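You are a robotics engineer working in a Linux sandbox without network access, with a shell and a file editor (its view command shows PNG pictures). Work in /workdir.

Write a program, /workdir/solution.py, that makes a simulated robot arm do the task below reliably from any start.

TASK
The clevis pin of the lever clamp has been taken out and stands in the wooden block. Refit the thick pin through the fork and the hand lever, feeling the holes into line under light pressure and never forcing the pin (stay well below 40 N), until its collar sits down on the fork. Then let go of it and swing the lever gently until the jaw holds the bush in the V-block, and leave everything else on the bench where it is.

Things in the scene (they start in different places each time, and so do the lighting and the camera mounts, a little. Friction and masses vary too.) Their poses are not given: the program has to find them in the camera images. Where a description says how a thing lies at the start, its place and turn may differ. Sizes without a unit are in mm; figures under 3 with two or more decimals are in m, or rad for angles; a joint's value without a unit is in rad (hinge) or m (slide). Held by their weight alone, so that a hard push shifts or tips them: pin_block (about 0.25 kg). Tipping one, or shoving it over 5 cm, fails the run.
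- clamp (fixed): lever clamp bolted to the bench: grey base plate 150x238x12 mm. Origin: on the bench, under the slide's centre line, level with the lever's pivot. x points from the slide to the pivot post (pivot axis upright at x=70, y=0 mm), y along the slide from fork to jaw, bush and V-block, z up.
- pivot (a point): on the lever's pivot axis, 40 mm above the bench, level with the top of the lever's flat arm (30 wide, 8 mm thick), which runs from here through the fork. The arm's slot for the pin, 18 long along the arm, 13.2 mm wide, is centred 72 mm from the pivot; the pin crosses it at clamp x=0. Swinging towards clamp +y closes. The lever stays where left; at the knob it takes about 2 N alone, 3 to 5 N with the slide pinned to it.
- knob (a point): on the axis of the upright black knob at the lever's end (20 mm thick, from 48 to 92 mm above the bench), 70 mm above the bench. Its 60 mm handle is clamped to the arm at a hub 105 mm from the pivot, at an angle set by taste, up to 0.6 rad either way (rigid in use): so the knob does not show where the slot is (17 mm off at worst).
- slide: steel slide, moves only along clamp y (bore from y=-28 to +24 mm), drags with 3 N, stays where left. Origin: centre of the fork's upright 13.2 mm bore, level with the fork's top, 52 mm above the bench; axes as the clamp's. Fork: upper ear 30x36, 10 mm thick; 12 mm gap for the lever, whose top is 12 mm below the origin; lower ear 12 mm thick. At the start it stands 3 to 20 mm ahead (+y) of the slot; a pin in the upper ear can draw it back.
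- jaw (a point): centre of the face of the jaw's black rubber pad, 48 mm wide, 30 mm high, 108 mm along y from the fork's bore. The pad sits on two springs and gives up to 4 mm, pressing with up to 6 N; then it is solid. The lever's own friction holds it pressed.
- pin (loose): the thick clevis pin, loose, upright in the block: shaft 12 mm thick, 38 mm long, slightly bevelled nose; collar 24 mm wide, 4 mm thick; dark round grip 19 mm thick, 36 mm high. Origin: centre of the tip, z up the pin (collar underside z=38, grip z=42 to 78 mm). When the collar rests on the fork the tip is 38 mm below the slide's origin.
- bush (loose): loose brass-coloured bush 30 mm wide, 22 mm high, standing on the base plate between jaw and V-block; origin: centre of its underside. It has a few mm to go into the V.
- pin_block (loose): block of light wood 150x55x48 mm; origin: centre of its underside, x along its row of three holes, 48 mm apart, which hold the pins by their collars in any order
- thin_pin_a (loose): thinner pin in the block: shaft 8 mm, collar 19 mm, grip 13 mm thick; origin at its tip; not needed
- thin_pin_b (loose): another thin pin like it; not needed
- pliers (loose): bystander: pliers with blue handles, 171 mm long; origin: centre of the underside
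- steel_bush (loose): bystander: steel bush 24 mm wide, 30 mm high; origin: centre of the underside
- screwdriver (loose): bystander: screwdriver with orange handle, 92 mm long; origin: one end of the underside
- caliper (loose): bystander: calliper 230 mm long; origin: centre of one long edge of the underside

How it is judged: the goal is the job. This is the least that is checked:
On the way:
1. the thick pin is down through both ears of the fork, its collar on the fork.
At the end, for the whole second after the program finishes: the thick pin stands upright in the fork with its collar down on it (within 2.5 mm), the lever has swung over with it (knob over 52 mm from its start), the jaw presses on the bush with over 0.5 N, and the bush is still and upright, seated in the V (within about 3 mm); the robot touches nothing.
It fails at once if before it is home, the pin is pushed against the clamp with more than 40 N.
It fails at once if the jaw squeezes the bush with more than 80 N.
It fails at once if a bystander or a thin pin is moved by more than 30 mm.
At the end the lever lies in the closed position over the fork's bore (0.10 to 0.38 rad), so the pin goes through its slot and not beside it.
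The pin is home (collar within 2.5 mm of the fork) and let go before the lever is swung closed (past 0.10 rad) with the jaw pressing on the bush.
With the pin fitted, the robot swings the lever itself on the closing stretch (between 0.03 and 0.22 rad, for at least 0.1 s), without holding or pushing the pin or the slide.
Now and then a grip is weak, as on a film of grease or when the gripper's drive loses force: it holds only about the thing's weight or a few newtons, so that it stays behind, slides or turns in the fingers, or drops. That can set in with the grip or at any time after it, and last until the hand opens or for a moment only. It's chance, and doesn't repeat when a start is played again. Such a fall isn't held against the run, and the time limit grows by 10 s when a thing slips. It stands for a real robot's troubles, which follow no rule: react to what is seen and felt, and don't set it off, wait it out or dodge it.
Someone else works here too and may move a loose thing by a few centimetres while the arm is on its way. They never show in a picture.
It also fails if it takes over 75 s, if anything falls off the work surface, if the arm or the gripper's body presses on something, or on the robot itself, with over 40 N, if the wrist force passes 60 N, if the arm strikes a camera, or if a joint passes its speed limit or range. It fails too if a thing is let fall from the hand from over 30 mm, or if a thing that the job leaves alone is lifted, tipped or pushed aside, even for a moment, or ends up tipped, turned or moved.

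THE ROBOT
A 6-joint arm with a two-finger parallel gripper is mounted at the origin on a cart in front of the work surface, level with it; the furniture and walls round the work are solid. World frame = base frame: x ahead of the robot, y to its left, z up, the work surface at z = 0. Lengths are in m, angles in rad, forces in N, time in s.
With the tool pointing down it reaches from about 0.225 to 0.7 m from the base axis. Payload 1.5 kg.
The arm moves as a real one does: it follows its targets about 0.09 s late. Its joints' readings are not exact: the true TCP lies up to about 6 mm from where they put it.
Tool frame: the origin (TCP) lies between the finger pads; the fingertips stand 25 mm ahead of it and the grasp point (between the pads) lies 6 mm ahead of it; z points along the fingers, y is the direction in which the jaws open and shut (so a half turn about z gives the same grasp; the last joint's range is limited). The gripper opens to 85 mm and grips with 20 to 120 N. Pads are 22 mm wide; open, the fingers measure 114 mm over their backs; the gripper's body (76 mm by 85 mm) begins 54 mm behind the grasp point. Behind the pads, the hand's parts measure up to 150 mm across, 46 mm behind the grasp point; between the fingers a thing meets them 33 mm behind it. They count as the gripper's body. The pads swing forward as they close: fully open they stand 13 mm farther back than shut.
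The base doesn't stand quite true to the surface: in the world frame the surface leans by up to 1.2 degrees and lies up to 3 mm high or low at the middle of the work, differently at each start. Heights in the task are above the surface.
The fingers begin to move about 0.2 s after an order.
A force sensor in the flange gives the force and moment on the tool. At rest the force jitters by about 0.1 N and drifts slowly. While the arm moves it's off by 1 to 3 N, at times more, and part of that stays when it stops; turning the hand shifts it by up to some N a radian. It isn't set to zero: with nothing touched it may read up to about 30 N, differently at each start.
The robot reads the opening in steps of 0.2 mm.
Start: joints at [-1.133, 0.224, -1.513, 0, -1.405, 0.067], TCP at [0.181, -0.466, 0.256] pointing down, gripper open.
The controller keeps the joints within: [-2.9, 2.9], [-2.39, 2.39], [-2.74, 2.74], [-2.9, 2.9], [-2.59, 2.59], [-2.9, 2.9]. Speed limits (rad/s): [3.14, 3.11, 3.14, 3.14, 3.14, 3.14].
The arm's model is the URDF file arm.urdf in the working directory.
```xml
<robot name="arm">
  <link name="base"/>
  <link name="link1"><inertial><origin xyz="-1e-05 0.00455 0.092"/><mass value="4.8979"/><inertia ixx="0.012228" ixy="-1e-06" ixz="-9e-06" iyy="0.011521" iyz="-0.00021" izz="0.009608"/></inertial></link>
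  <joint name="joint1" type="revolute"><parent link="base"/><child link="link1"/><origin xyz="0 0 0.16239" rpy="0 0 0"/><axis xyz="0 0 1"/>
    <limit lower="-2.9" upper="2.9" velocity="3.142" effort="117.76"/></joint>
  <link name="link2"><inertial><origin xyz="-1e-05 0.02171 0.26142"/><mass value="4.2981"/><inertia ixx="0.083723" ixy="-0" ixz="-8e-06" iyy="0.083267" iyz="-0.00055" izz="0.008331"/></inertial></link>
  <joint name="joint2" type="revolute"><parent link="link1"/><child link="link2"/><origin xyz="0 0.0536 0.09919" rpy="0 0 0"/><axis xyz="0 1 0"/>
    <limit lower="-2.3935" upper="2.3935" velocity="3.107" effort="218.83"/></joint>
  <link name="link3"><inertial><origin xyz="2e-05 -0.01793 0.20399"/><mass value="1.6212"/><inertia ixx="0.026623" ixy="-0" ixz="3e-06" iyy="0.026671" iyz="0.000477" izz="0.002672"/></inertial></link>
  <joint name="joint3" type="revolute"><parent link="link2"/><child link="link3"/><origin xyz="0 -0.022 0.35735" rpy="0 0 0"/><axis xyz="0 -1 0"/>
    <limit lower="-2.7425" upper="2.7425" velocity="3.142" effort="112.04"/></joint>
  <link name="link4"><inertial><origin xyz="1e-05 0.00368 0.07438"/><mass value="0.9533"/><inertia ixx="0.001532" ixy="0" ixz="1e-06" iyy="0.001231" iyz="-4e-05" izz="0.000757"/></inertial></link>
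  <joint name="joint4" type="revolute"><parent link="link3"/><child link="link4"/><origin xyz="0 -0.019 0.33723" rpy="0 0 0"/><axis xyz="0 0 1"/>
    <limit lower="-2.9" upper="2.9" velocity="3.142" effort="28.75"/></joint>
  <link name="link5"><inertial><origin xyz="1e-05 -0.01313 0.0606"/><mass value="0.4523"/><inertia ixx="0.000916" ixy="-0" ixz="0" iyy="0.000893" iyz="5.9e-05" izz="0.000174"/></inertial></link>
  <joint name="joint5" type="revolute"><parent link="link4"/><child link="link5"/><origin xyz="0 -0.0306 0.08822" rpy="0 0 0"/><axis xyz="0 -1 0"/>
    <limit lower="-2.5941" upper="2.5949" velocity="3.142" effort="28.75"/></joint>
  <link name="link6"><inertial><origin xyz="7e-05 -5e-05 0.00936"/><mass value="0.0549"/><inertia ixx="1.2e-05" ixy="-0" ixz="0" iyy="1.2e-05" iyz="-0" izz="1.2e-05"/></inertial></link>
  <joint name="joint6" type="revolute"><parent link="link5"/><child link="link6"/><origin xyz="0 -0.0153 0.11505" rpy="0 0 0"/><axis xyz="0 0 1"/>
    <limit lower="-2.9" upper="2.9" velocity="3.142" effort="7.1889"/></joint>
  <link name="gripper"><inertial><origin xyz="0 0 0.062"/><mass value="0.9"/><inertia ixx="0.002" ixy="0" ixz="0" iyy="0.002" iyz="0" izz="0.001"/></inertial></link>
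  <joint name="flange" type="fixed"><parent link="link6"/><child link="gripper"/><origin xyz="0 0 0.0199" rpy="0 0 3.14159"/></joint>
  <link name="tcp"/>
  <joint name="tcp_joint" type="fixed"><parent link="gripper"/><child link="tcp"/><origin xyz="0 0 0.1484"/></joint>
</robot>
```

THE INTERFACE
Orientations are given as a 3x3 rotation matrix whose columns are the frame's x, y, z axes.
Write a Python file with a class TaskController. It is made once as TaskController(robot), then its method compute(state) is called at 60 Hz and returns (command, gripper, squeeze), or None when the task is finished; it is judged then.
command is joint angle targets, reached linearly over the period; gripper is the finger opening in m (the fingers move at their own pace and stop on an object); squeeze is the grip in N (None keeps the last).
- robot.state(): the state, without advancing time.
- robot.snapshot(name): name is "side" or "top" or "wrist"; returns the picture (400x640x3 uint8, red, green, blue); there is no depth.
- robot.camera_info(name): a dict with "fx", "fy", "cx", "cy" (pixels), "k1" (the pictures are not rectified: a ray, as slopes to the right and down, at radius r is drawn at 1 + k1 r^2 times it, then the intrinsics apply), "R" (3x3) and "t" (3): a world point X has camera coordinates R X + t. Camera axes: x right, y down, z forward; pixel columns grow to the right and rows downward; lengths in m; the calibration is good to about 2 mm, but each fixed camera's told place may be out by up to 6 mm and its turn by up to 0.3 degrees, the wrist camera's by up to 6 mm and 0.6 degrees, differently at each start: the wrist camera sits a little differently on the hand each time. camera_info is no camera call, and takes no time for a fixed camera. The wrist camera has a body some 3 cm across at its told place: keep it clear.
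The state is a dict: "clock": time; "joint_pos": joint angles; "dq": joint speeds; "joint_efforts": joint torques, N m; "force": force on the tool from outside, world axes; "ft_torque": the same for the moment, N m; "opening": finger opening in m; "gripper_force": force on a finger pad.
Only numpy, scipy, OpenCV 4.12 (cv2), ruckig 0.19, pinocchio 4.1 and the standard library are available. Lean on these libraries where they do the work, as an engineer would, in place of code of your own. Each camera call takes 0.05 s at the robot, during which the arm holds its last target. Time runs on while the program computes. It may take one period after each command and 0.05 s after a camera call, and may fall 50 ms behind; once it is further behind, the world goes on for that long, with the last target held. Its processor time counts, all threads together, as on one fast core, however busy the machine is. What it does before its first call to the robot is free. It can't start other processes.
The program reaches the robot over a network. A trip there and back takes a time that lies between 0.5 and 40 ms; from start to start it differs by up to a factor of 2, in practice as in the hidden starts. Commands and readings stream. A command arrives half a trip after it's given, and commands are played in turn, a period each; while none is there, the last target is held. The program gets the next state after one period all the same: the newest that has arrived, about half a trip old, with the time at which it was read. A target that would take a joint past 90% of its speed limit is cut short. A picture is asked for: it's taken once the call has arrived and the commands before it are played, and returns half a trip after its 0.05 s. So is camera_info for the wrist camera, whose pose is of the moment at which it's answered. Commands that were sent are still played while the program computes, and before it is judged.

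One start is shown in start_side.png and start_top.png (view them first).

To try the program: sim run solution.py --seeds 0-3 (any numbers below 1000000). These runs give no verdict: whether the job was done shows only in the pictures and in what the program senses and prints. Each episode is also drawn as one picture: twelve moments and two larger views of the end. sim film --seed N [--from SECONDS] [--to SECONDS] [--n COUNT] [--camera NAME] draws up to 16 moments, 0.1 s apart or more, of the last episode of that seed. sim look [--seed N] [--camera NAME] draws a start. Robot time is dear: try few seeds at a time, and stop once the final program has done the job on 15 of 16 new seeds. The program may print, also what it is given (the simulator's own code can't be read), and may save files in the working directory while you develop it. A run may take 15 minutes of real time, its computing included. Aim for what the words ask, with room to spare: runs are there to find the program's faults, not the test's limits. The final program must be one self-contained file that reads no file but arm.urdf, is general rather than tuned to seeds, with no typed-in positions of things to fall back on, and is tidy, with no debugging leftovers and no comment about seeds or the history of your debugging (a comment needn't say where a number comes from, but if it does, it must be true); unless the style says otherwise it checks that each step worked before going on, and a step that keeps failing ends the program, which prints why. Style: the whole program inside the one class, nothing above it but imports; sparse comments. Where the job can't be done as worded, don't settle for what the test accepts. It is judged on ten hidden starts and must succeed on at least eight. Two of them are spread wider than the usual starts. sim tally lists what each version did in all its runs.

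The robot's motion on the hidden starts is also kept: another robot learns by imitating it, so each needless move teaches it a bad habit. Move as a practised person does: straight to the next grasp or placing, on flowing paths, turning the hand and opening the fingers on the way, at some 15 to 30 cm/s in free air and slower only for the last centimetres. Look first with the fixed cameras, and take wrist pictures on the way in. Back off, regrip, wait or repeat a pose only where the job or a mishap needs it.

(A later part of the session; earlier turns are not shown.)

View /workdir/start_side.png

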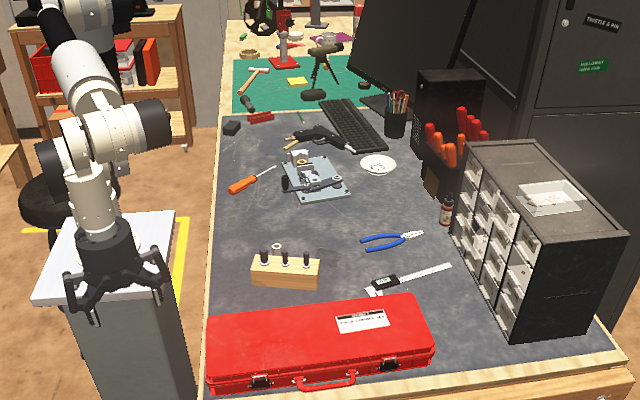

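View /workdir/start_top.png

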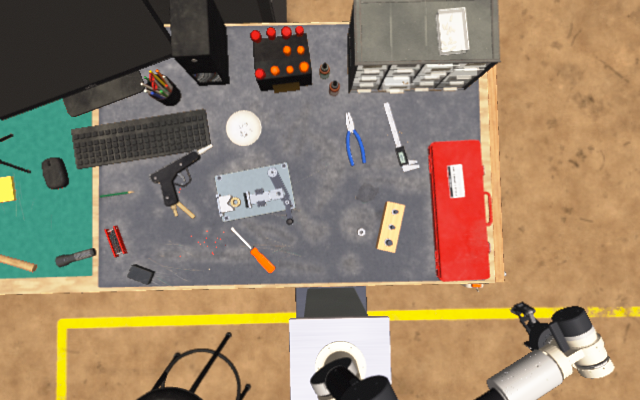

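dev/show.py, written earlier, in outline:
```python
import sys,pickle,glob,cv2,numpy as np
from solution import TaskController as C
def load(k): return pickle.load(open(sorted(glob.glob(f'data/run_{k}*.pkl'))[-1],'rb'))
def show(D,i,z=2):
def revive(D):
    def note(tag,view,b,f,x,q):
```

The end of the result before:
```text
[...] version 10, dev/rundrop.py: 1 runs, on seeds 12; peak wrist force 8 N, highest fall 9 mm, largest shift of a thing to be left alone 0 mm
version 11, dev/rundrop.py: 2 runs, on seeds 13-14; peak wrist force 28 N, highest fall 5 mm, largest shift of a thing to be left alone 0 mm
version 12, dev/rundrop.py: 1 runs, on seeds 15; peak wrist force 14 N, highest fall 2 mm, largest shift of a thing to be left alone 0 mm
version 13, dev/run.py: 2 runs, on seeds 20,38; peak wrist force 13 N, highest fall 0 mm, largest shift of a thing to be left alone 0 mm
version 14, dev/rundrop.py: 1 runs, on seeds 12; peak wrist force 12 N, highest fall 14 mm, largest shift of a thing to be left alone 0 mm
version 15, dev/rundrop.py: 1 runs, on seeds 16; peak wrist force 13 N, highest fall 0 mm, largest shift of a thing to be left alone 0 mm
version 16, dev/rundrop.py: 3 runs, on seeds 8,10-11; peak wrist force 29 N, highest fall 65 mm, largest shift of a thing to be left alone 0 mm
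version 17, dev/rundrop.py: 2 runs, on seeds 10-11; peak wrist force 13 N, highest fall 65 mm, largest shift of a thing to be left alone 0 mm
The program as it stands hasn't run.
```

```bash
cd /workdir && sed -n 20,140p dev/job.py; ls dev; ls data | grep 029; python3 dev/show.py 029 13
```

```text
            view.hand = self.forward(path(-self.EXPOSURE))
            if self.mount is None:
                self.mount = view.from_world @ view.hand
            view.from_world = self.mount @ np.linalg.inv(view.hand)
            self.mask_gripper(view)
        return view

    def pad_frames(self, opening):
        ahead = 0.025 - 0.0572 + np.sqrt(0.0575 ** 2 - (opening / 2 - 0.0055) ** 2)
        return [self.pose(0, side * opening / 2, ahead) for side in (1, -1)]

    def mask_gripper(self, view):
        for side, pad in zip((1, -1), self.pad_frames(view.opening)):
            shape = np.array([(11, -1, 2), (11, 14, 2), (11, 20, -33), (11, 44, -36), (11, 110, -80),
                              (-30, -1, -40), (-12, -1, 2)]) * (1e-3, side * 1e-3, 1e-3)
            cv2.fillPoly(view.clear, [self.pixels(view, self.apply(self.mount @ pad, shape)).astype(np.int32)], 0)
        view.clear[-30:] = 0

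    def calibrate(self):
        """Find where the wrist camera really sits from its view of the finger pads."""
        view = self.picture("wrist")
        bodies = [self.pad_edges(side) for side in (1, -1)]
        frames = lambda x: [self.mount @ self.nudge(x) @ pad for pad in self.pad_frames(view.opening)]
        span = np.linspace(-0.009, 0.009, 21)
        x = self.sweep(view, bodies, frames, np.zeros(6), {0: span, 1: span, 2: span[::2]})
        x, shares = self.fit(view, bodies, frames, x, [0.004] * 4 + [0.001, 0.004], (4, 2, 2), np.zeros(6))
        self.note("calib", view, bodies, frames(x), x, shares)
        if min(shares) < 0.5:
            raise RuntimeError("the wrist camera does not show the finger pads where they should be")
        self.mount = self.mount @ self.nudge(x)

    def survey(self):
        """Clamp, knob and block from the top camera."""
        view = self.overview = self.picture("top")
        plate = self.rectangle(-75, 75, -119, 119, 10, self.LIGHT, 10)
        found = []
        for name, colour, height, pattern, least, edges in (
                ("clamp", self.LIGHT, 0.02, self.CLAMP_PATTERN, 0.4, plate),
                ("pin block", self.YELLOW, 0.048, self.BLOCK_PATTERN, 0.6, self.block_edges())):
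            rough, score = self.match(view, colour, height, pattern, (0.26, -0.40), (0.72, 0.40),
                                      np.radians(range(-90, 91, 10)), 0.006)
            if score < least:
                raise RuntimeError(f"the top camera does not show the {name}")
            place = lambda x: rough @ self.pose(x[0], x[1], 0, x[2])
            frames = lambda x: [view.from_world @ place(x)]
            x, _ = self.fit(view, [edges], frames, np.zeros(3), [0.01, 0.01, 0.1], (4, 2, 2))
            found.append(place(x))
        self.clamp, self.block = found[0] @ self.pose(*-self.PLATE_CENTRE), found[1]
        radius, angle = np.meshgrid(np.arange(0.154, 0.170, 0.001), np.arange(-0.75, 0.4, 0.005))
        spots = np.dstack([self.PIVOT - radius * np.cos(angle), radius * np.sin(angle), np.full_like(angle, 0.075)])
        uv = self.pixels(view, self.apply(view.from_world @ self.clamp, spots))
        self.knob = spots.reshape(-1, 3)[self.sample(cv2.GaussianBlur(view.image, (0, 0), 2), uv).sum(2).argmin()]

    def see_block(self, search):
        """Update the block's pose and find the thick pin in it. False if they are not seen."""
        view = self.picture("wrist")
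        top = self.block_edges()
        if search:
            centre, height = self.block[:2, 3], self.block[2, 3]
            yaws = self.heading(self.block) + np.radians(range(-30, 31, 6))
            rough, _ = self.match(view, self.YELLOW, height + 0.048, self.BLOCK_PATTERN,
                                  centre - 0.08, centre + 0.08, yaws, 0.003)
            rough[2, 3] = height
            origin = view.from_world @ rough
            x, (share,) = self.fit(view, [self.in_sight(view, top, origin)], lambda x: [origin @ self.nudge(x)],
                                   np.zeros(6), [0.004, 0.004, 0.006, 0.015, 0.015, 0.05], (12, 5, 2))
            if share < 0.55:
                return False
            self.block = rough @ self.nudge(x)
        origin = view.from_world @ self.block
        lean = 0.005 if search else 0.001
        sigma = [0.002, 0.002, 0.002, lean, lean, 0.01, 0.0015, 0.0015]
        found = []
        for hole in (-0.048, 0, 0.048) if search else (self.hole,):
            place = lambda x: [self.nudge(x), self.nudge(x) @ self.pose(hole + x[6], x[7], 0.010)]
            frames = lambda x: [origin @ T for T in place(x)]
            now = frames(np.zeros(8))
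            bodies = [self.in_sight(view, e, T) for e, T in zip((top, self.stored_pin_edges(self.eye(now[1]))), now)]
            x, shares = self.fit(view, bodies, frames, np.zeros(8), sigma, (4, 2) if search else (6, 3, 2))
            self.note("block", view, bodies, frames(x), x, shares)
            found.append((min(shares), hole, place(x)))
        share, hole, (block, stored) = max(found, key=lambda f: f[0])
        if share < 0.6:
            return False
        self.hole, self.stored, self.block = hole, self.block @ stored, self.block @ block
        return True

    def see_held_pin(self, view):
        """Update how the pin sits in the fingers, if it is seen there."""
        centre = self.held @ self.pose(z=0.058)
        place = lambda x: centre @ self.nudge([*x[:3], 0, x[3], 0]) @ self.pose(z=-0.058)
        frames = lambda x: [self.mount @ place(x)] * 2

        def edges(x):
            frame = frames(x)[0]
            if self.sideways:
                return [self.in_sight(view, e, frame) for e in self.whole_pin_edges(self.eye(frame))]
            return self.held_pin_edges(self.eye(frame))

        x, bodies = np.zeros(4), edges(np.zeros(4))
        sigma = [0.0015, 0.0003, 0.001, 0.03] if self.sideways else [0.0003, 0.0003, 0.0008, 0.005]
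        x, shares = self.fit(view, bodies, frames, x, sigma, (2, 2))
        if shares[0] < 0.8:
            slid = np.arange(-0.004, 0.0041, 0.001) if self.sideways else np.arange(-0.032, 0.012, 0.001)
            offsets = {0: [-0.002, 0, 0.002], 2: slid, 3: np.linspace(-0.3, 0.3, 21)}
            x = self.sweep(view, bodies, frames, np.zeros(4), offsets)
            bodies = edges(x)
            x, shares = self.fit(view, bodies, frames, x, [0.001, 0.0005, 0.003, 0.03])
        self.note("held", view, bodies, frames(x), x, shares)
        if shares[0] > 0.6:
            self.held = place(x)

    def see_clamp(self, view, pin_pose, search=False, knob=False):
        """Update the clamp's pose and its joints, leaving out what the pin hides. False if they are not seen."""
        first = self.slide is None
        origin = view.from_world @ self.clamp
        to_pin = np.linalg.inv(view.from_world @ pin_pose)
        frames = lambda x: self.clamp_frames(origin @ self.nudge(x), *x[6:])

        def visible(x):
            now = frames(x)
ba.py
ba2.py
build.sh
drop.py
full.py
fz.py
go.sh
godrop.sh
head.py
hook.py
id.py
id2.py
id3.py
j.py
job.py
motion.py
p0.py
p1.py
pl.py
plot.py
run.py
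rundrop.py
show.py
steps.py
sub.py
t1.py
t2.py
t3.py
t4.py
t5.py
t6.py
t7.py
t8.py
t9.py
tr.py
vis.py
z.py
run_029_3415.pkl
```

View /tmp/a.png

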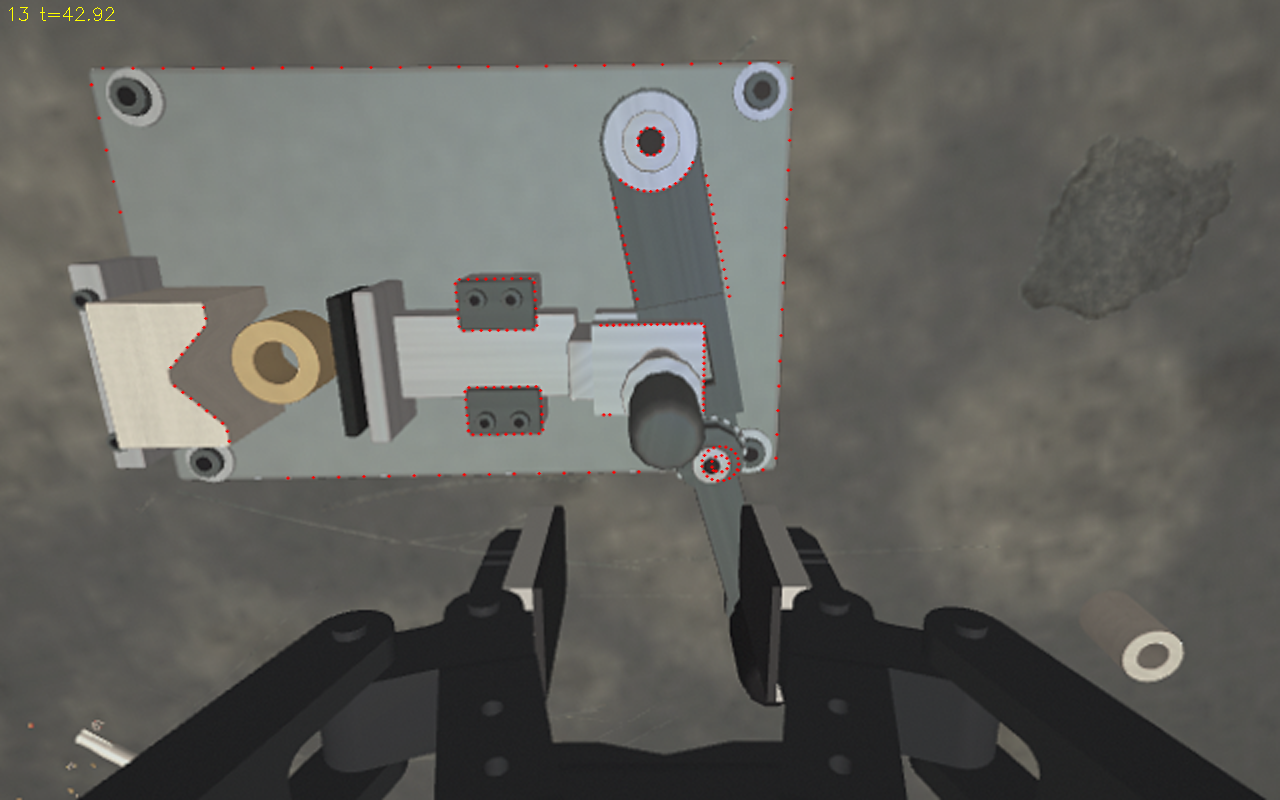

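```bash
cd /workdir && cat dev/hook.py; sed -n 138,148p dev/job.py; cat > dev/t10.py <<'E'
import sys; sys.path.insert(0,'dev')
from show import *
D=load('029'); print(D.keys()); revive(D)
for t,k,b,f in D['old']: print(t,k,end='; ')
print(vars(D['views'][13]).keys())
E
python3 dev/t10.py
```

```text


import pickle, os, time, glob
class TaskController(TaskController):
    def __init__(s, robot):
        np.set_printoptions(precision=4, suppress=True, linewidth=200)
        s.log, s.views, s.notes, s.marks = [], [], [], []
        super().__init__(robot)
    def picture(s, name):
        v = super().picture(name); v.clock = s.robot.state()['clock']; v.name = name; v.mount = s.mount; s.views.append(v); return v
    def note(s, tag, view, bodies, frames, x, shares):
        print(f"  {s.state['clock']:.2f} {tag}", (np.array(x) * 1e3).round(1), np.round(shares, 2))
        s.notes.append((tag, len(s.views) - 1, bodies, frames))
    def compute(s, st):
        try: r = super().compute(st)
        except Exception:
            import traceback; print(traceback.format_exc()); r = None
        s.log.append(dict(st=st, q=s.q.copy(), hand=s.hand, f=s.force.copy(), plan=np.array(s.plan.current_position), clamp=getattr(s, 'clamp', None), held=getattr(s, 'held', None), g=s.opening))
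        if r is None:
            n = len(glob.glob('data/run_*.pkl'))
            for v in s.views: v.image = v.image.astype('u1'); v.slopes = None
            pickle.dump(dict(log=s.log, views=s.views, notes=s.notes), open(f'data/run_{n:03d}_{os.getpid()}.pkl', 'wb')); print('saved', f'run_{n:03d}_{os.getpid()}')
        return r

        def visible(x):
            now = frames(x)
            parts = self.clamp_edges(self.eye(now[2]), self.eye(now[3]))[:4 if knob else 3]
            parts = [e[~self.behind_pin(self.apply(to_pin @ T, e[:, :3]), to_pin[:3, 3])] for e, T in zip(parts, now)]
            return [self.in_sight(view, e, T) for e, T in zip(parts, now)]

        x = np.r_[np.zeros(6), (-0.01, -0.25, 0) if first else (self.slide, self.lever, self.handle)]
        if first or search:
            span = np.linspace(-0.024, 0.024, 25)
            offsets = {0: span, 1: span, 2: [-0.005, 0, 0.005], 5: [-0.015, 0, 0.015]}
dict_keys(['log', 'views', 'notes'])
calib 1; block 2; block 2; block 2; block 3; spot 5; lying 6; held 7; spot 8; lying 9; held 10; clamp 11; clamp 12; clamp 13; spot 15; dict_keys(['image', 'opening', 'clear', 'slopes', 'k1', 'focal', 'centre', 'from_world', 'hand', 'clock', 'name', 'mount'])
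```

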